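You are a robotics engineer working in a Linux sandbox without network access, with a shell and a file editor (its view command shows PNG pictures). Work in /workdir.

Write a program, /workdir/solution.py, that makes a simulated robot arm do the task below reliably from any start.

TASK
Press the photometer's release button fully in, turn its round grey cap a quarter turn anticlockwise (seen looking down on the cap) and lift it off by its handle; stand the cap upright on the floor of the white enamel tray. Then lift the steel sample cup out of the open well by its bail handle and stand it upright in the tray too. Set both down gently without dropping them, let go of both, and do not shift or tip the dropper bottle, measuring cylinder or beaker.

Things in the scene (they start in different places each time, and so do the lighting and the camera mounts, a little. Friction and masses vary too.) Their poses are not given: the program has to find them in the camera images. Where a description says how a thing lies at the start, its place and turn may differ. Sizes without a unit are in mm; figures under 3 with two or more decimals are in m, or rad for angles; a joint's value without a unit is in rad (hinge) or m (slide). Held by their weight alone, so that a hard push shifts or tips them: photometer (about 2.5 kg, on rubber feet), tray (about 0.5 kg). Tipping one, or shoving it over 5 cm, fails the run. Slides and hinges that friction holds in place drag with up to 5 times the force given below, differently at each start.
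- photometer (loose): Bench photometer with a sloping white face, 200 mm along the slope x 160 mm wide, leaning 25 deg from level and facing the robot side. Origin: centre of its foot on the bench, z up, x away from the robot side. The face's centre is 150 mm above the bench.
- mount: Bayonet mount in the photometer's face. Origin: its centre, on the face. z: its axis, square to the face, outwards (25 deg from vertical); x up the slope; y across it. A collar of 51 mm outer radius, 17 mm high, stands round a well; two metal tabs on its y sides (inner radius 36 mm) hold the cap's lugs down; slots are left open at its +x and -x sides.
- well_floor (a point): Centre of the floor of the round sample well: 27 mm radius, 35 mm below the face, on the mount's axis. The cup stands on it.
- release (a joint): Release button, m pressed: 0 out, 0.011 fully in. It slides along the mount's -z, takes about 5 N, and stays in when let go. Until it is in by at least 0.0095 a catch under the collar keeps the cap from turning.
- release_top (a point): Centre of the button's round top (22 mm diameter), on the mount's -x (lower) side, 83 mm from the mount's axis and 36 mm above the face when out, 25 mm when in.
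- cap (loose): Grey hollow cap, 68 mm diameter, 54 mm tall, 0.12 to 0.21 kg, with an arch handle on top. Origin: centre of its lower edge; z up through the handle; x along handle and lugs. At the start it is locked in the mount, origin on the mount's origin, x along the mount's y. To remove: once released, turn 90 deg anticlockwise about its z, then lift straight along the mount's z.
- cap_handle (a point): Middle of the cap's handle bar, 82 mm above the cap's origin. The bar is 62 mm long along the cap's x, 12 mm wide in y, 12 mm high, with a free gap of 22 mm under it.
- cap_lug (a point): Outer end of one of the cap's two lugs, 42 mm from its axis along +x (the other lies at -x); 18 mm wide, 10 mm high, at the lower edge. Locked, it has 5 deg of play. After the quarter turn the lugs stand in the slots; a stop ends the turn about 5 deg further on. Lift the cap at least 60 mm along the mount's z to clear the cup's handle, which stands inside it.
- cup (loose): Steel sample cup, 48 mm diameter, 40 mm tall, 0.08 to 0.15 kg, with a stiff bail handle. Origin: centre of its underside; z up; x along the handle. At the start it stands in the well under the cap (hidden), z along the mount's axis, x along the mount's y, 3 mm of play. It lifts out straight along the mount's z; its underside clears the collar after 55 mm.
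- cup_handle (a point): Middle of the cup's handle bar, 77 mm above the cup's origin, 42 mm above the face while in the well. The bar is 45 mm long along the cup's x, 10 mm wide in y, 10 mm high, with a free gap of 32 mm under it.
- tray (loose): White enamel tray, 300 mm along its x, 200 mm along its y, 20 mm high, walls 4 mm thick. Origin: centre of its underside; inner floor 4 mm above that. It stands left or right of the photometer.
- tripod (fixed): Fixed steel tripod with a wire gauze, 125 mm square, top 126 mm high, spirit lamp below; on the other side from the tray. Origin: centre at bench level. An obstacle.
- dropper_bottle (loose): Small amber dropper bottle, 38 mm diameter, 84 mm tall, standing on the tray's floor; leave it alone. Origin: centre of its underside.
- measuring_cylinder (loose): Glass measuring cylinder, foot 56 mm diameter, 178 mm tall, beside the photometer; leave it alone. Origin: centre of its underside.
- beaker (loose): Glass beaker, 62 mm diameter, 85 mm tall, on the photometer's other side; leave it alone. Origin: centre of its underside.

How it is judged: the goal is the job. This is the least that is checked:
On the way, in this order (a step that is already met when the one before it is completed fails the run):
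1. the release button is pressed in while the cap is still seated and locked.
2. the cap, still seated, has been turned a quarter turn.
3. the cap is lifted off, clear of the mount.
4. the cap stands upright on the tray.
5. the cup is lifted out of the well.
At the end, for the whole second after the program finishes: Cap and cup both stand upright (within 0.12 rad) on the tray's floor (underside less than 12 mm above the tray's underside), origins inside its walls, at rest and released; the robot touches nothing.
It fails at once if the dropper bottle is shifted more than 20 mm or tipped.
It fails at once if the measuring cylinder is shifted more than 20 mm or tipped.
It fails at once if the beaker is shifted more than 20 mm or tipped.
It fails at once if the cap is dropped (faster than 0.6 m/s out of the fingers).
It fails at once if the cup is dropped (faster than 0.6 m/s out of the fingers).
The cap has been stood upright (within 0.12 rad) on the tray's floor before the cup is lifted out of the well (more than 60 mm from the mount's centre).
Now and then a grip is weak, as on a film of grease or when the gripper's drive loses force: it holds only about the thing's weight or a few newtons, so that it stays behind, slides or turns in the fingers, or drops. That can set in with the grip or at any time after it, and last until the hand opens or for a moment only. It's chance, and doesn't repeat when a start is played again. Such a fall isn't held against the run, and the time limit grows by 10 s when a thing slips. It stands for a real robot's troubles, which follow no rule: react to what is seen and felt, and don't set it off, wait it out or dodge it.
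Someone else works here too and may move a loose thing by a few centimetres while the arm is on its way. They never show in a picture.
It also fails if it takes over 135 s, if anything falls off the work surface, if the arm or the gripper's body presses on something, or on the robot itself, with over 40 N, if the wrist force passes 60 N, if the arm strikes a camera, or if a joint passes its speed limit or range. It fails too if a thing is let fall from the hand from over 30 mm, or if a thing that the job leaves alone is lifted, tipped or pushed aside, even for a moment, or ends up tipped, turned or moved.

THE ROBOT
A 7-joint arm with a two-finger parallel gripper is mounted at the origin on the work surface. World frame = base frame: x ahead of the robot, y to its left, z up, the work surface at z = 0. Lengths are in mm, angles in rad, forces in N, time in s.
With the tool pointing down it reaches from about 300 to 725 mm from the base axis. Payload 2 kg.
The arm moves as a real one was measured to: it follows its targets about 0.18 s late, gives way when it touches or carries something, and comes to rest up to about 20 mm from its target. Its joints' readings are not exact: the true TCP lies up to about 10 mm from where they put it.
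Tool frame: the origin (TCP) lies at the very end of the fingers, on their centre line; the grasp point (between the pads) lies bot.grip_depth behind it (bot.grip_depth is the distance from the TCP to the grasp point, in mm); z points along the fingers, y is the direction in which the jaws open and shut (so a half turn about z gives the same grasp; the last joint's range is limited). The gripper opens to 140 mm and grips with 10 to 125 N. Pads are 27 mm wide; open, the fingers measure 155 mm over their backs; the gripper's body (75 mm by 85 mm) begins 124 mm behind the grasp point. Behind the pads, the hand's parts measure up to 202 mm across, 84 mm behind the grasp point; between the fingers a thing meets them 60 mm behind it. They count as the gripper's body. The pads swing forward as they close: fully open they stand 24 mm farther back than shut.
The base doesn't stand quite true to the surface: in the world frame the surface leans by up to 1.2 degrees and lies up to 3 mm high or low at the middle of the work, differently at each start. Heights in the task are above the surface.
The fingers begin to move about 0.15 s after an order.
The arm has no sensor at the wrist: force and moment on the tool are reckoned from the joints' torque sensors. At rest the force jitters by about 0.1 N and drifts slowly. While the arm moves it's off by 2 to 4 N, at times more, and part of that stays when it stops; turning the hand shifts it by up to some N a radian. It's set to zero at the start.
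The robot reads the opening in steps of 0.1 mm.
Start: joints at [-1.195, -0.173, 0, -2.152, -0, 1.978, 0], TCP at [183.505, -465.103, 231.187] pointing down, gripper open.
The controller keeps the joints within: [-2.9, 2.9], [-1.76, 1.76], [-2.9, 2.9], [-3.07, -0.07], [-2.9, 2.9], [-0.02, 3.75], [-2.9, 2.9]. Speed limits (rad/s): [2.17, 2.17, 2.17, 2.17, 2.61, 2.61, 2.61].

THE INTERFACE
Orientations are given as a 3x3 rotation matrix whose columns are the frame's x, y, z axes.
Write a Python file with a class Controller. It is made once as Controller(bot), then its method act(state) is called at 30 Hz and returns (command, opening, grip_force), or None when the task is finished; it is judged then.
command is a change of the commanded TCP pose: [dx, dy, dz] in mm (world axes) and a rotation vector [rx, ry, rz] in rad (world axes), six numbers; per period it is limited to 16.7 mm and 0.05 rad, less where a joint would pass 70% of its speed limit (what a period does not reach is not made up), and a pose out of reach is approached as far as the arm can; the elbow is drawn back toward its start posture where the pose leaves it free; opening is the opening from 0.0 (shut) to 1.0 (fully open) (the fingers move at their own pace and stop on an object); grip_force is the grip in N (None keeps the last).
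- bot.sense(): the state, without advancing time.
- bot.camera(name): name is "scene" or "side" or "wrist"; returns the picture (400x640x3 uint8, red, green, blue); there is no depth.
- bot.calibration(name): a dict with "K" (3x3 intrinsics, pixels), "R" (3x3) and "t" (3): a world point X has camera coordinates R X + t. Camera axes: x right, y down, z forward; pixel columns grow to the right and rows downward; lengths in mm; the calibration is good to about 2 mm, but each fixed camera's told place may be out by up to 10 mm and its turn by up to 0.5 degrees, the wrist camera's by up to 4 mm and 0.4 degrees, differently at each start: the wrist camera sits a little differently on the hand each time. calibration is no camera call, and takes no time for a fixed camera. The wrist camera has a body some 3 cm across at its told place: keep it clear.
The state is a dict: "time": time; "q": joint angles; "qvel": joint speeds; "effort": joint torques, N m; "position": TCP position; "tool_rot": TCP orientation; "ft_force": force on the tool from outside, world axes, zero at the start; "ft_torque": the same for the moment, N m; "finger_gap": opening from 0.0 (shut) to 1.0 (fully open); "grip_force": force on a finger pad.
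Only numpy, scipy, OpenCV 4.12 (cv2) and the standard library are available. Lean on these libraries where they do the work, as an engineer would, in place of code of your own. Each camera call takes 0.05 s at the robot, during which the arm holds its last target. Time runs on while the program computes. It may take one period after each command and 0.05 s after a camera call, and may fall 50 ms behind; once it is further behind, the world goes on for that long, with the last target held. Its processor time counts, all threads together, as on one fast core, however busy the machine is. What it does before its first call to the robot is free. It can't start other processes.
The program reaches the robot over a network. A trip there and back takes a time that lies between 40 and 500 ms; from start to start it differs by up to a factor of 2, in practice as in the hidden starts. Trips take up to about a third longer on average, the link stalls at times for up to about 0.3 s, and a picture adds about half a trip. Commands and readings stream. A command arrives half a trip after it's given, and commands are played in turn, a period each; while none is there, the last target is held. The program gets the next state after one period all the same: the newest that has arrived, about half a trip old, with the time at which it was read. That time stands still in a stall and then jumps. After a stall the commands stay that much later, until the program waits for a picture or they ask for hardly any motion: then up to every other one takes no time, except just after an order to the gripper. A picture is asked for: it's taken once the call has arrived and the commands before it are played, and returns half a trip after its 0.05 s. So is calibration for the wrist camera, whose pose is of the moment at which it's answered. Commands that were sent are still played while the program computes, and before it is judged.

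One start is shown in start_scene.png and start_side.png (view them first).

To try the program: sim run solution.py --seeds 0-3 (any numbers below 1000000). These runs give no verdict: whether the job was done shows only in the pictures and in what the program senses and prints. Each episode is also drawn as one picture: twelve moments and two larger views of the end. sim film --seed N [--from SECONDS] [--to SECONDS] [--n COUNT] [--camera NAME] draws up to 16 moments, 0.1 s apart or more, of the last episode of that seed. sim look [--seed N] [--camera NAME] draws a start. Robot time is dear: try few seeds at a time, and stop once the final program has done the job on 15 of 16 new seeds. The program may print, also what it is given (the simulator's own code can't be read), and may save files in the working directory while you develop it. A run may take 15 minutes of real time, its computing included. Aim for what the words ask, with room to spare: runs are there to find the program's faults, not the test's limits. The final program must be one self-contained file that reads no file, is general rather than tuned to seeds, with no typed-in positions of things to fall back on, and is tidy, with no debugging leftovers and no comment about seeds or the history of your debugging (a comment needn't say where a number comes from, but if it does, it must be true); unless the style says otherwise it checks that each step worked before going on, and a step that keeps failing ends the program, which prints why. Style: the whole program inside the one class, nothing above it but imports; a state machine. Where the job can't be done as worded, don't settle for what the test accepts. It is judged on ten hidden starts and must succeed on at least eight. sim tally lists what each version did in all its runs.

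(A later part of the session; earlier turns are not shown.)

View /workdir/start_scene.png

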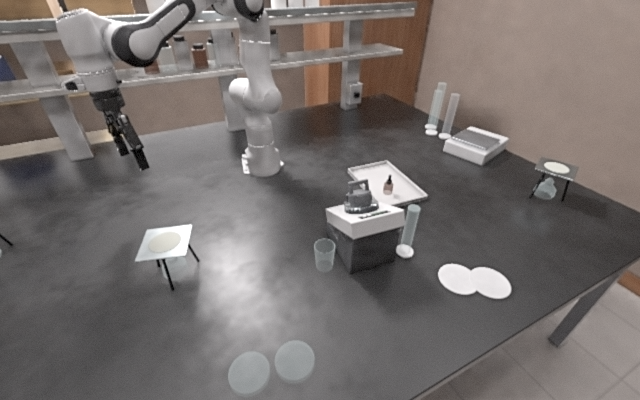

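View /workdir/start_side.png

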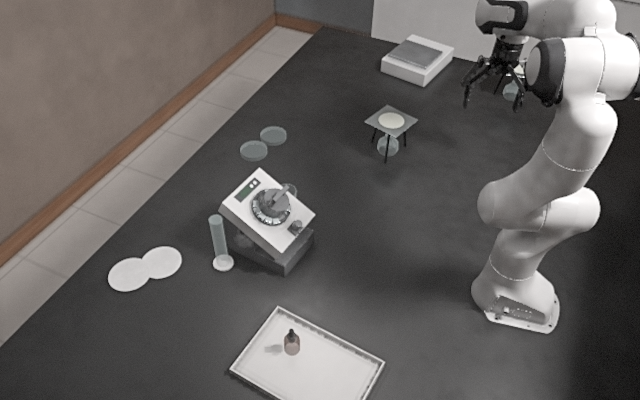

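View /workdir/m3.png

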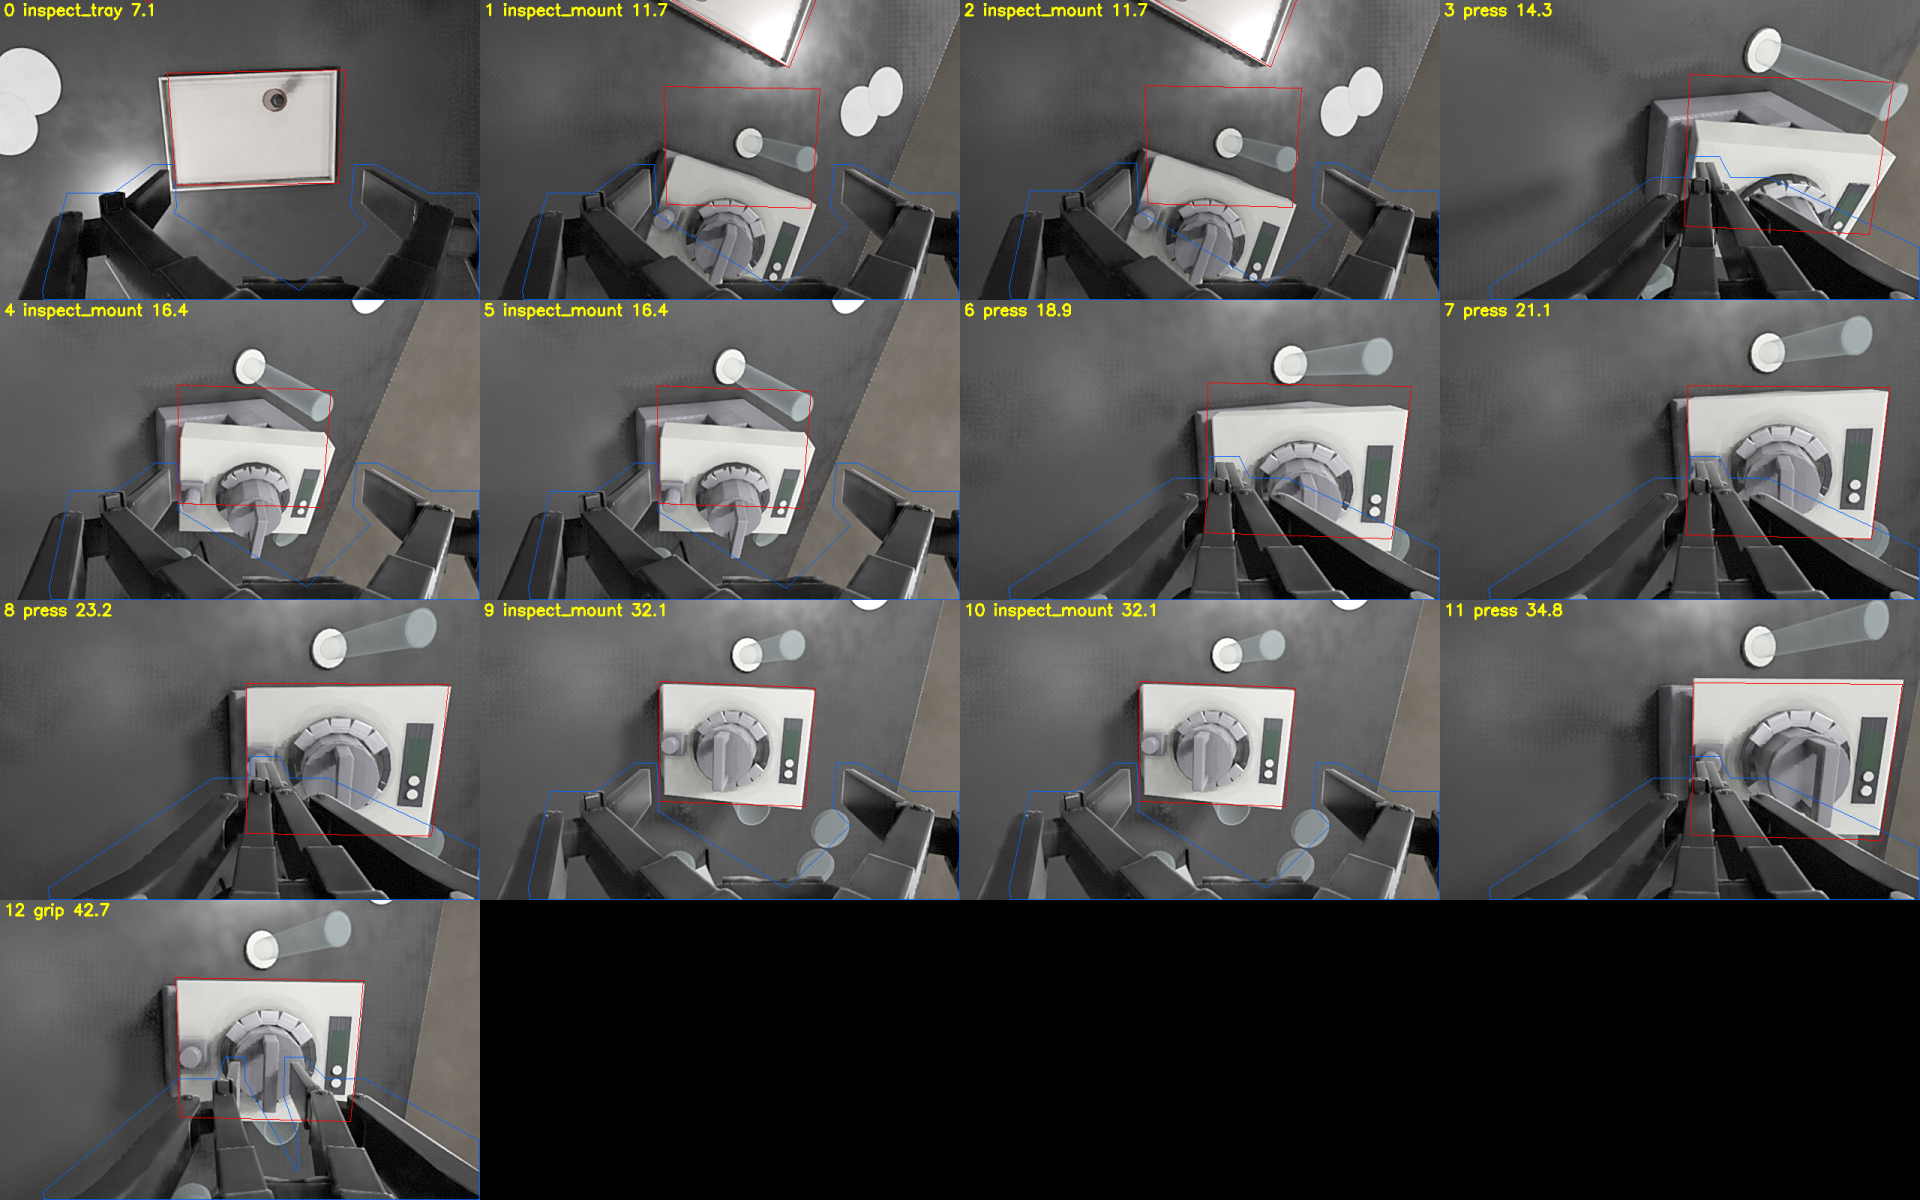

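```bash
cd /workdir; python3 - <<'E'
from ed import *
s=open('solution.py').read()
head='''from collections import Counter, deque
from itertools import product
from types import SimpleNamespace

import cv2
import numpy as np
from scipy.optimize import least_squares
from scipy.spatial.transform import Rotation


class Controller:
    """Opens the photometer and stands its cap and its sample cup in the tray.

    A state machine. Each state is a generator that yields once per control period and returns the
    name of the next state, or None to end the program:

        survey > inspect_tray > inspect_mount > press > grip > turn > lift > carry > set_down > verify
        and for the cup:        inspect_mount > grip > lift > carry > set_down > verify
        after a bad grip:       let_go > inspect_mount, or search > grip

    A pose is a position p (mm) and a rotation matrix R. The tray's pose is that of its rim's centre.
    """

    RATE = 30
    UP = np.array([0.0, 0.0, 1.0])
    FLIP = np.diag([1.0, -1.0, -1.0])
    SLOPE = Rotation.from_euler("y", -25, degrees=True).as_matrix()
    FACE_HALF, FACE_HEIGHT = (100, 80), 150
    TRAY_HALF, TRAY_RIM, TRAY_FLOOR = (150, 100), 20, 4
    BUTTON_X, BUTTON_OUT, BUTTON_IN = -83, 36, 25
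    BOTTLE_RADIUS = 19
    LOCKED, UNLOCKED = np.radians([-90, 3])  # the cap's handle, from the mount's x
    WIDE, AJAR = 140.0, 40.0  # finger gaps
    PAD_SWING = 24
    GRIP_FORCE = 45
    CARRY_HEIGHT = 235  # of a carried thing's underside
    VIEW_HEIGHT = 300  # of the TCP
    MAX_FAILURES = 4

    def __init__(self, bot):
        self.bot = bot
        # A thing's pose is None while it sits in the mount; turn is its handle's direction there.
        self.cap = SimpleNamespace(name="cap", radius=34, reach=42, height=54, bar_z=82, bar_length=62,
                                   bar_width=12, seat_z=0, turn=self.LOCKED, pose=None)
        self.cup = SimpleNamespace(name="cup", radius=24, reach=24, height=40, bar_z=77, bar_length=45,
                                   bar_width=10, seat_z=-35, turn=self.LOCKED, pose=None)
        self.thing = self.cap
        self.released = self.holding = False
        self.mount = self.tray = self.spot = self.gripped_at = self.lost_at = None
        self.in_tray = {}
        self.eye = self.lens = None  # the wrist camera's pose on the tool, and its intrinsics
        self.pad_pictures = []
        self.state = self.goal = self.sent = None
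        self.trim = np.zeros(6)  # added to the goal, to make up for the arm's friction and sag
        self.opening = self.WIDE
        self.lag = 1.0  # from a command until its effect has been read back
        self.history = deque()
        self.forces = deque(maxlen=4)
        self.failures = Counter()
        self.steps = self._enter("survey")

    # ---------------------------------------------------------------- state machine

    def act(self, state):
        self.state = state
        self.forces.append(state["ft_force"])
        if self.goal is None:
            self.goal = self.sent = self._tool()
        if self.holding and self._gap() < 3:
            self.holding = False
            self.steps = self._enter(self._retry("lost", f"the {self.thing.name} slipped out of the fingers"))
        while self.steps is not None:
            try:
                next(self.steps)
                return self._command(), self.opening / self.WIDE, self.GRIP_FORCE
            except StopIteration as finished:
                self.steps = self._enter(finished.value)
        return None

    def _enter(self, name):
        return getattr(self, "_state_" + name)() if name else None

    def _retry(self, name, reason):
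        """The state in which to try again, or None once the same thing has gone wrong too often."""
        self.failures[reason] += 1
        if self.failures[reason] >= self.MAX_FAILURES:
            print(f"Giving up: {reason} ({self.MAX_FAILURES} times).")
            return None
        print(f"Trying again: {reason}.")
        return name

    def _state_survey(self):
        """Find the photometer and the tray roughly in the fixed cameras, and time the link."""
        yield
        told = self.bot.calibration("wrist")
        self.state = self.bot.sense()
        tool, rot = self._tool(), np.asarray(told["R"])
        self.eye = self._pose(tool.R.T @ (-rot.T @ told["t"] - tool.p), tool.R.T @ rot.T)
        self.lens = told["K"]
        views = []
        for name in ("side", "scene"):
            told = self.bot.calibration(name)
            views.append(self._view(self.bot.camera(name), told["K"], told["R"], told["t"]))
        trip = np.clip((self.bot.sense()["time"] - self.state["time"]) / 3, 0.1, 0.6)
        self.lag = 1.2 * trip + 0.5
        self.history = deque(self.history, maxlen=int(self.lag * self.RATE))
        face_score, self.mount = self._match(
            views[:1], self._rectangle(self.FACE_HALF, 6), 12,
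            self._grid([550, 0, self.FACE_HEIGHT], [250, 350, 0], 12),
            [self._yaw(a) @ self.SLOPE for a in np.arange(-0.9, 0.95, 0.1)])
        tray_score, self.tray = self._match(
            views, self._rectangle(self.TRAY_HALF, 6), 18,
            self._grid([430, 0, self.TRAY_RIM], [300, 600, 0], 18),
            [self._yaw(a) for a in np.arange(-1.56, 1.57, 0.13)])
        if min(face_score, tray_score) < 0.2:
            return self._retry("survey", "the fixed cameras do not show the photometer and the tray")
        return "inspect_tray"

    def _state_inspect_tray(self):
        """Look down on the tray for its pose and the dropper bottle."""
        yield from self._travel(self._viewpoint(self.tray.p))
        view = yield from self._look()
        if not self._update_tray(view):
            return self._retry("survey", "the tray is not where it was seen")
        if not self._update_bottle(view):
            return self._retry("inspect_tray", "the dropper bottle is not to be seen")
        self.pad_pictures.append(view.rgb)
        return "inspect_mount"

    def _state_inspect_mount(self):
        """Look squarely at the photometer's face for its full pose."""
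        self.opening = self.WIDE
        yield from self._travel(self._over(self.mount, [0, 0, 150], self.thing.turn))
        view = yield from self._look()
        if self.pad_pictures:
            self._calibrate_eye([*self.pad_pictures, view.rgb])
            self.pad_pictures.clear()
            view = self._wrist_view(view.rgb)
        expected = self.mount.p
        if not self._update_mount(view, tilt=0.03):
            return self._retry("inspect_mount" if self.released else "survey", "the photometer is not to be seen")
        if np.linalg.norm(self.mount.p - expected) > 30:
            return self._retry("inspect_mount", "the photometer is not where it was seen")
        return "grip" if self.released else "press"

    def _state_press(self):
        """Push the release button home with the shut fingers."""
        def over_button(z):
            return self._over(self.mount, [self.BUTTON_X, 0, z], self.LOCKED)

        def height():
            return (self._tool().p - self.mount.p) @ self.mount.R[:, 2]

        def bottomed(depths, forces):
            travel = depths[-1] - depths[np.argmax(forces > 3.5)]
            at_stop = forces[depths > depths[-1] - 0.5]
            stalled = len(at_stop) > 6 and forces[-1] > max(12, at_stop[0] + 4)
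            return forces[-1] > 30 or (stalled and (travel > 9 or height() < self.BUTTON_IN + 2))

        self.opening = 0.0
        yield from self._move(over_button(120), 150)
        if not (yield from self._line_up(lambda: over_button(self.BUTTON_OUT + 25), self._update_mount)):
            yield from self._withdraw(65, 100)
            return self._retry("inspect_mount", "the button is not where it was seen")
        pressed = yield from self._push(95, 16, bottomed)
        misjudged = height() - self.BUTTON_IN
        yield from self._withdraw(105, 100)
        if not pressed or abs(misjudged) > 7:
            return self._retry("inspect_mount", "the button does not go in")
        # The button's end stop tells how far along the hand the camera really sits.
        self.eye.p -= self.eye.p * misjudged / self.eye.p[2]
        self.mount.p += misjudged * self.mount.R[:, 2]
        self.released = True
        return "grip"

    def _state_grip(self):
        """Take the current thing by its handle."""
        thing = self.thing
        seated = thing.pose is None
        again = "inspect_mount" if seated else "search"
        self.opening = self.AJAR
        update = self._update_mount if seated else lambda view: self._update_thing(view, thing.pose.p, 50)
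        if not (yield from self._line_up(lambda: self._over_handle(45), update)):
            yield from self._withdraw(40, 100)
            return self._retry(again, f"the {thing.name} is not where it was seen")
        if (yield from self._move(self._over_handle(0), 30, servo=True, stop=self._force_guard(10))):
            yield from self._settle()
        yield from self._fingers(0.0)
        self._rebase()
        self.gripped_at = self.goal
        if not -5 < self._gap() - thing.bar_width < 2:
            yield from self._fingers(self._gap() + self.AJAR)
            yield from self._withdraw(60, 80)
            # A thing that has slipped before and is not in the mount now has fallen beside it.
            return self._retry(again if self.lost_at is None else "search", f"the {thing.name}'s handle was missed")
        if self._grip_is_weak():
            return self._retry("let_go", f"the grip on the {thing.name} is weak")
        self.holding = True
        return "turn" if seated and thing is self.cap and thing.turn < 0 else "lift"

    def _state_turn(self):
        """Turn the seated cap a little to feel that it is free, then until its lugs stand in the slots."""
        axis = self.mount.R[:, 2]
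        seat = self.mount.R.T @ (self.goal.p - self.mount.p)
        rest = self.state["ft_torque"] @ axis
        forced = self._force_guard(28)
        trial = min(self.cap.turn + 0.25, self.UNLOCKED)
        yield from self._move(self._over(self.mount, seat, trial), 20, turn_speed=0.3)
        yield from self._wait(self.lag)
        if trial < self.LOCKED + 0.4 and rest - self.state["ft_torque"] @ axis > 0.8:
            yield from self._move(self.gripped_at, 20)
            self.released = False
            return self._retry("let_go", "the catch still holds the cap")
        end = self._over(self.mount, [0, 0, seat[2]], self.UNLOCKED)
        turned = yield from self._move(end, 20, turn_speed=0.5, stop=lambda: forced() or self._grip_is_weak())
        yield from self._wait(self.lag)
        self.gripped_at = self.goal
        short = self.UNLOCKED - self._turn_in(self.mount)
        if turned and 0.045 < short < 0.1:
            self.trim = self.trim + np.r_[0, 0, 0, axis * (short - 0.015)]
            yield from self._wait(self.lag)
        if not turned or self._grip_is_weak() or self._turn_in(self.mount) < -0.02:
            return self._retry("let_go", "the cap was not turned all the way in a firm grip")
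        self.cap.turn = max(self._turn_in(self.mount), 0.0)
        return "lift"

    def _state_lift(self):
        """Draw the thing straight out along its own axis."""
        axis = self.goal.R[:, 2]
        pulls = []

        def failing():
            pulls.append(self._force() @ axis)
            # The hand first stops pressing on the thing; only what it pulls after that counts.
            unloaded = int((self.lag + 0.6) * self.RATE)
            return self._grip_is_weak() or (len(pulls) > unloaded and pulls[-1] > pulls[unloaded] + 14)

        if not (yield from self._withdraw(82, 25, stop=failing)):
            yield from self._move(self.gripped_at, 30, servo=True)
            return self._retry("let_go", f"the {self.thing.name} sticks, or the grip on it gives way")
        return "carry"

    def _state_carry(self):
        """Bring the thing upright over a free spot in the tray."""
        self.spot = self._free_spot()
        yield from self._travel(self._over_spot(self.CARRY_HEIGHT), 150)
        return "set_down"

    def _state_set_down(self):
        """Lower the thing until the tray's floor is felt, and let go."""
        def touched(depths, forces):
            return forces[-1] > 8 or (forces[-1] > 3.5 and np.sum(depths > depths[-1] - 0.7) > 6)

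        for height in (120, 40):
            if not (yield from self._line_up(lambda: self._over_spot(height), self._update_spot)):
                yield from self._withdraw(160 - height, 80)
                return self._retry("carry", "the spot in the tray is not where it was seen")
        felt = yield from self._push(80, 12, touched)
        if not felt or self._tool().p[2] > self._over_spot(32).p[2]:
            yield from self._withdraw(150, 80)
            return self._retry("carry", "the tray's floor is not felt where it should be")
        yield from self._wait(0.5)
        self.holding = False
        self.lost_at = self._tool().p
        yield from self._fingers(self.AJAR)
        yield from self._withdraw(70, 60)
        return "verify"

    def _state_verify(self):
        """See that the thing stands upright in the tray, then go on to the next."""
        self.opening = self.WIDE
        yield from self._travel(self._viewpoint(self.tray.p))
        view = yield from self._look()
        self._update_tray(view)
        self._update_bottle(view)
        if not (self._update_thing(view, self.lost_at, 70) and self._stands_in_tray()):
            return self._retry("search", f"the {self.thing.name} is not seen standing in the tray")
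        if self.thing is self.cup:
            print("Done: the cap and the cup stand in the tray.")
            return None
        self._note_in_tray("cap", self.cap.pose.p, self.cap.reach)
        self.thing, self.lost_at = self.cup, None
        self.cup.turn = np.copysign(np.pi / 2, self._turn_in(self.mount))
        return "inspect_mount"

    def _state_let_go(self):
        """Release a thing that is still supported, so as to grip it afresh."""
        self.holding = False
        yield from self._wait(0.4)
        yield from self._fingers(self.AJAR)
        yield from self._withdraw(60, 80)
        if self.thing.pose is None:
            self.thing.turn = self._turn_in(self.mount)
        return "grip" if self.released else "inspect_mount"

    def _state_lost(self):
        """Stop, back away, and decide where to look for a thing that has left the fingers."""
        self.lost_at = self._tool().p
        yield from self._fingers(self.AJAR)
        yield from self._withdraw(40, 80)
        off_axis = np.linalg.norm(np.cross(self.lost_at - self.mount.p, self.mount.R[:, 2]))
        return "inspect_mount" if self.thing.pose is None and off_axis < 15 else "search"

    def _state_search(self):
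        """Look for the thing standing on the bench or in the tray, round where it was last held."""
        for centre in (self.lost_at, (self.lost_at + self.tray.p) / 2):
            yield from self._travel(self._viewpoint(centre))
            yield from self._fingers(self.WIDE)
            if self._update_thing((yield from self._look()), centre, 170):
                self.lost_at = self.thing.pose.p
                return "verify" if self._stands_in_tray() else "grip"
        print(f"Giving up: the {self.thing.name} is not seen standing upright anywhere near where it was held.")
        return None

    # ---------------------------------------------------------------- places

    def _hang(self):
        """How far the underside of a held thing lies beyond the TCP."""
        return self.thing.bar_z - self.bot.grip_depth

    def _over(self, frame, offset, turn):
        """Tool pose at an offset in a frame, pointing against its z and turned about it."""
        return self._pose(frame.p + frame.R @ offset, frame.R @ self._yaw(turn) @ self.FLIP)

    def _turn_in(self, frame):
        x = frame.R.T @ self._tool().R[:, 0]
        return np.arctan2(x[1], x[0])

    def _over_handle(self, height):
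        thing = self.thing
        if thing.pose is None:
            return self._over(self.mount, [0, 0, thing.seat_z + self._hang() + height], thing.turn)
        return self._over(thing.pose, [0, 0, self._hang() + height], 0)

    def _tray_turn(self):
        """The hand's turn in the tray's frame that lays the wrist picture along the tray."""
        return np.copysign(np.pi / 2, self.tray.p[1])

    def _viewpoint(self, point):
        return self._over(self._pose([*point[:2], self.VIEW_HEIGHT], self.tray.R), np.zeros(3), self._tray_turn())

    def _over_spot(self, height):
        z = self.TRAY_FLOOR - self.TRAY_RIM + self._hang() + height
        return self._over(self.tray, [*self.spot, z], self._tray_turn())

    def _on_tray(self, point):
        return ((point - self.tray.p) @ self.tray.R)[..., :2]

    def _stands_in_tray(self):
        return np.all(np.abs(self._on_tray(self.thing.pose.p)) + self.thing.radius < self.TRAY_HALF)

    def _note_in_tray(self, name, point, radius):
        self.in_tray[name] = SimpleNamespace(p=point, spot=self._on_tray(point), radius=radius)

    def _room(self, spots):
        """Clearance that the current thing and the hand would have at spots in the tray's frame."""
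        def away(spot):
            return np.linalg.norm(spots - spot, axis=-1)

        from_base = away(self._on_tray(np.zeros(3)))
        gaps = [(self.TRAY_HALF - np.abs(spots)).min(-1),
                away(self._on_tray(self.mount.p)) - 170, 770 - from_base, from_base - 250]
        for other in self.in_tray.values():
            # If the tray has been moved since, the other thing may or may not have gone with it.
            gaps += [away(other.spot) - other.radius, away(self._on_tray(other.p)) - other.radius]
        return np.min(gaps, axis=0) - self.thing.reach

    def _free_spot(self):
        spots = self._grid([0, 0, 0], [*self.TRAY_HALF, 0], 10)[:, :2]
        room = self._room(spots)
        if self.thing is self.cap:
            apart = np.linalg.norm(spots[:, None] - spots, axis=-1) - self.cap.reach - self.cup.reach
            left_for_cup = np.minimum(apart, room + self.cap.reach - self.cup.reach).max(1)
            room = np.minimum(room, left_for_cup) + 0.1 * room
        return spots[room.argmax()]

    # ---------------------------------------------------------------- motion

    def _tool(self):
        return self._pose(self.state["position"], self.state["tool_rot"])

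    def _gap(self):
        return self.state["finger_gap"] * self.WIDE

    def _grip_is_weak(self):
        return self.state["grip_force"] < self.GRIP_FORCE / 2

    def _force(self):
        return np.mean(self.forces, axis=0)

    def _force_guard(self, limit):
        rest = self._force()
        return lambda: np.linalg.norm(self._force() - rest) > limit

    def _command(self):
        step = self._between(self.sent, self._shifted(self.goal, self.trim))
        step /= max(1.0, np.linalg.norm(step[:3]) / 16, np.linalg.norm(step[3:]) / 0.048)
        self.sent = self._shifted(self.sent, step)
        self.history.append((self.goal, self.trim))
        return step

    def _servo(self, free=np.zeros(3)):
        """Trim the command by the tool's error from its recent path, less the trim still on its way."""
        tool = self._tool()
        nearest = min((goal for goal, _ in reversed(self.history)), key=lambda g: np.linalg.norm(g.p - tool.p))
        error = self._between(tool, nearest) - (self.trim - self.history[0][1])
        error[:3] -= (error[:3] @ free) * free
        bound = np.repeat([30, 0.08], 3)
        self.trim = np.clip(self.trim + 0.1 * error, -bound, bound)

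    def _set_trim(self, trim):
        self.trim = trim
        self.history.extend([(self.goal, trim)] * self.history.maxlen)

    def _rebase(self):
        """Take the resting tool's pose as the goal, without changing the command."""
        self.goal = self._tool()
        self._set_trim(self._between(self.goal, self.sent))

    def _wait(self, seconds):
        for _ in range(round(seconds * self.RATE)):
            yield

    def _move(self, end, speed, turn_speed=0.8, servo=False, stop=None):
        """Move straight to a pose at the given mean speeds. False if stop() ended the move early."""
        first, last = self._coordinates(self.goal), self._coordinates(end)
        length, angle = np.linalg.norm((last - first).reshape(2, 3), axis=1)
        seconds = max(length / speed, angle / turn_speed, np.sqrt(length / 200), 0.1)
        for phase in np.linspace(0, np.pi, int(seconds * self.RATE) + 1)[1:]:
            *position, tilt_x, tilt_y, turn = first + (last - first) * (1 - np.cos(phase)) / 2
            self.goal = self._pose(position, Rotation.from_euler("XYZ", [tilt_x, tilt_y, turn]).as_matrix() @ self.FLIP)
            if servo:
                self._servo()
            yield
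            if stop and stop():
                self.goal = self._pose(self._tool().p, self.goal.R)
                return False
        return True

    def _coordinates(self, pose):
        """Position, two tilts and the turn from straight ahead; moving in these keeps joint 7 in range."""
        return np.r_[pose.p, Rotation.from_matrix(pose.R @ self.FLIP).as_euler("XYZ")]

    def _travel(self, end, speed=250):
        """Move across the bench, rising first to clear everything on it."""
        rise = min(end.p[2], self.VIEW_HEIGHT) - 20 - self.goal.p[2]
        if rise > 0 and np.linalg.norm((end.p - self.goal.p)[:2]) > 130:
            yield from self._move(self._pose(self.goal.p + rise * self.UP, self.goal.R), speed)
        yield from self._move(end, speed)

    def _line_up(self, target, update):
        """Come down to target() and look again from there. False if the target is not confirmed."""
        aim = target()
        if np.linalg.norm(np.cross(aim.p - self.goal.p, aim.R[:, 2])) > 15:
            yield from self._move(self._pose(aim.p - 25 * aim.R[:, 2], aim.R), 120)
        yield from self._move(aim, 100)
        if not update((yield from self._look())) or np.linalg.norm(target().p - aim.p) > 14:
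            return False
        self._rebase()
        yield from self._move(target(), 50)
        return True

    def _settle(self):
        for _ in range(int(2.5 * self.RATE)):
            error = self._between(self._tool(), self.goal)
            if np.linalg.norm(error[:3]) < 2 and np.linalg.norm(error[3:]) < 0.02:
                return
            self._servo()
            yield

    def _push(self, distance, speed, arrived):
        """Advance along the tool until arrived(depths, forces), then take the load off. False if never."""
        direction, rest, felt = self.goal.R[:, 2], self._force(), {}
        for _ in range(int(distance / speed * self.RATE)):
            self.goal = self._pose(self.goal.p + direction * speed / self.RATE, self.goal.R)
            self._servo(free=direction)
            yield
            felt[self.state["time"]] = self._tool().p @ direction, (rest - self._force()) @ direction
            if arrived(*np.transpose(list(felt.values()))):
                ahead = (self.goal.p - self._tool().p) @ direction
                self.goal = self._pose(self.goal.p - ahead * direction, self.goal.R)
                return True
        return False

    def _withdraw(self, distance, speed, stop=None):
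        """Back out along the tool's axis; the joints' friction, and so the trim, changes sign."""
        self._set_trim(-0.8 * self.trim)
        end = self._pose(self.goal.p - distance * self.goal.R[:, 2], self.goal.R)
        return (yield from self._move(end, speed, servo=True, stop=stop))

'''
s=head+s[s.index("    # ---------------------------------------------------------------- vision"):]
s=s.replace('self.told["K"]','self.lens').replace("tip = -24 *","tip = -self.PAD_SWING *")
s=meth(s,'_fit_rectangle','''
    def _fit_rectangle(self, view, half, last, tilt):
        """Pose of a white rectangle that may have been moved a little from `last`, or None."""
        _, moved = self._match([view], self._rectangle(half, 10), 6, self._grid(last.p, [72, 72, 0], 6),
                               [self._yaw(a) @ last.R for a in np.arange(-0.3, 0.31, 0.05)])
        kept, found = (self._fit_edges(view, half, start, tilt) for start in (last, moved))
        best = found if found.hits > kept.hits + 6 else kept
        return best.pose if best.hits > max(30, 0.6 * best.in_sight) else None
''')
s=sub(s,"        return np.sum(np.abs(fit.fun[:-6]) < 1.5) / len(points), self._shifted(start, change * spread)",
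"""        return SimpleNamespace(pose=self._shifted(start, change * spread), hits=np.sum(np.abs(fit.fun[:-6]) < 2),
                               in_sight=np.isfinite(profiles).all(1).sum())""")
s=meth(s,'_update_spot','''
    def _update_spot(self, view):
        if not self._update_tray(view):
            return False
        self._update_bottle(view)
        return self._room(self.spot) > min(15, self._room(self._free_spot()) - 5)

    def _update_thing(self, view, near, reach):
        """Find the current thing standing upright within reach of a point, by its rim and its handle."""
        thing = self.thing
        angles = np.linspace(0, 2 * np.pi, 40, endpoint=False)
        normals = np.c_[np.cos(angles), np.sin(angles), np.zeros(len(angles))]
        rim = np.array([normals * thing.radius + thing.height * self.UP, normals])
        bar = self._rectangle((thing.bar_length / 2, thing.bar_width / 2), 8, thing.bar_z + thing.bar_width / 2)
        places = self._grid([*near[:2], self.tray.p[2] - self.TRAY_RIM + self.TRAY_FLOOR / 2], [reach, reach, 0], 2)
        for other in self.in_tray.values():
            places = places[np.linalg.norm((places - other.p)[:, :2], axis=1) > other.radius + 10]
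        _, rough = self._match([view], rim, 2.5, places, [np.eye(3)], white=False)
        score, pose = self._match([view], np.concatenate([rim, bar], axis=1), 1.5, self._grid(rough.p, [8, 8, 0], 1),
                                  [self._yaw(a) for a in np.radians(np.arange(-90, 90, 4))], white=False)
        self.dbg = _, score, pose
        if score > 0.3:
            thing.pose = pose
        return score > 0.3
''')
s=sub(s,'''    def _find_bottle(self, view):
        """Centre of the largest amber patch over the tray, or None."""''','''    def _update_bottle(self, view):
        """Note the bottle's place if the largest amber patch over the tray is in full sight."""''')
s=sub(s,'''            return None
        ray = view.R.T @ np.linalg.solve(view.K, [*cv2.minEnclosingCircle(patch)[0], 1])
        eye = -view.R.T @ view.t
        return eye + ray * (self.tray.p[2] + 10 - eye[2]) / ray[2]
''','''            return False
        centre = np.array(cv2.minEnclosingCircle(patch)[0])
        if np.isnan(self._sample(view.grey, centre + 1.15 * (patch - centre))).any():
            return False
        ray = view.R.T @ np.linalg.solve(view.K, [*centre, 1])
        eye = -view.R.T @ view.t
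        self._note_in_tray("bottle", eye + ray * (self.tray.p[2] + 10 - eye[2]) / ray[2], self.BOTTLE_RADIUS)
        return True
''')
open('solution.py','w').write(s)
E
cat > t_thing.py <<'E'
import sys,numpy as np,cv2,time
from ld import load
from solution import Controller as C
np.set_printoptions(precision=2,suppress=True)
out=[]
for id in sys.argv[1:]:
    L,P=load(id)
    for p in P:
        if p['name'] not in('verify','search','inspect_tray'): continue
        c=C(None);c.tray=p['tray'];v=c._view(p['rgb'],p['K'],p['R'],p['t']);v.grey[p['mask']]=np.nan
        c._update_tray(v);c._update_bottle(v)
        for th in (c.cap,c.cup):
            c.thing=th;t=time.time();ok=c._update_thing(v,p['st']['position'],170);r,s,pose=c.dbg
            print(id,p['name'],p['thing'],th.name,round(r,2),round(s,2),c._on_tray(pose.p),np.degrees(np.arccos(pose.R[:,0]@c.tray.R[:,0])).round(),round(time.time()-t,2))
            if p['name']=='inspect_tray': continue
            if th is c.cap and ok: c._note_in_tray('cap',pose.p,42)
            if th is c.cup and p['thing']=='cap': continue
            I=cv2.resize(p['rgb'][...,::-1],None,fx=3,fy=3,interpolation=cv2.INTER_CUBIC);a=np.linspace(0,6.28,30)
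            for q in np.vstack([np.c_[th.radius*np.cos(a),th.radius*np.sin(a),0*a+th.height],c._rectangle((th.bar_length/2,th.bar_width/2),6,th.bar_z+th.bar_width/2)[0]]):
                cv2.circle(I,tuple(int(x) for x in c._project(v,pose.R@q+pose.p)*3+1.5),1,(0,0,255))
            out.append(cv2.getRectSubPix(I,(300,300),tuple(c._project(v,pose.p+[0,0,50])*3)))
while len(out)%6: out.append(out[0]*0)
cv2.imwrite('m.png',np.vstack([np.hstack(out[i:i+6]) for i in range(0,len(out),6)]))
E
python3 t_thing.py 1740650266 1766084182 1766066584 1773099984
```

View /workdir/m.png

```text
1740650266 inspect_tray cap cap 0.4 0.34 [-105.48   54.05] 44.0 0.18
1740650266 inspect_tray cap cup 0.44 0.43 [121.48 -76.77] 60.0 0.15
1740650266 verify cap cap 0.51 0.46 [ 64.1  -12.85] 88.0 0.14
1740650266 verify cap cup 0.47 0.44 [121.51 -76.48] 60.0 0.14
1740650266 verify cup cap 0.62 0.48 [ 275.89 -380.19] 20.0 0.12
1740650266 verify cup cup 0.65 0.36 [ 304.72 -530.22] 68.0 0.12
1740650266 verify cup cap 0.51 0.47 [ 64.24 -12.41] 88.0 0.15
1740650266 verify cup cup 0.53 0.48 [-120.53  -73.63] 88.0 0.14
1766084182 inspect_tray cap cap 0.44 0.38 [-107.59   66.74] 89.0 0.19
1766084182 inspect_tray cap cup 0.47 0.47 [-120.59   76.28] 93.0 0.17
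1766084182 verify cap cap 0.6 0.45 [-68.58 -19.45] 32.0 0.16
1766084182 verify cap cup 0.46 0.47 [-121.24   76.03] 68.0 0.16
1766084182 verify cup cap 0.6 0.52 [216.75 333.13] 64.0 0.17
1766084182 verify cup cup 0.83 0.51 [256.46 471.56] 60.0 0.15
1766084182 verify cup cap 0.6 0.47 [-68.57 -18.65] 40.0 0.16
1766084182 verify cup cup 0.5 0.35 [ 81.92 -40.58] 80.0 0.16
1766066584 inspect_tray cap cap 0.44 0.38 [108.82  68.56] 60.0 0.16
1766066584 inspect_tray cap cup 0.48 0.47 [-121.42   76.43] 64.0 0.17
1766066584 verify cap cap 0.51 0.43 [105.72  67.95] 48.0 0.16
1766066584 verify cap cup 0.47 0.47 [-121.38   76.46] 60.0 0.16
1766066584 verify cup cap 0.58 0.48 [384.48 303.82] 68.0 0.17
1766066584 verify cup cup 0.62 0.49 [418.03 450.19] 68.0 0.16
1766066584 verify cup cap 0.5 0.43 [105.28  67.62] 48.0 0.15
1766066584 verify cup cup 0.52 0.42 [-10.26 -37.5 ] 36.0 0.14
1773099984 inspect_tray cap cap 0.47 0.41 [-105.16   66.95] 51.0 0.16
1773099984 inspect_tray cap cup 0.49 0.47 [120.46  76.87] 61.0 0.15
1773099984 verify cap cap 0.46 0.4 [-107.08   65.93] 47.0 0.15
1773099984 verify cap cup 0.46 0.47 [122.28  74.18] 89.0 0.17
1773099984 verify cup cap 0.62 0.47 [266.86 396.07] 63.0 0.16
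1773099984 verify cup cup 0.8 0.47 [303.78 534.66] 63.0 0.14
numpy/_core/fromnumeric.py:3860: RuntimeWarning: Mean of empty slice.
  return _methods._mean(a, axis=axis, dtype=dtype,
numpy/_core/_methods.py:144: RuntimeWarning: invalid value encountered in divide
  ret = ret.dtype.type(ret / rcount)
```

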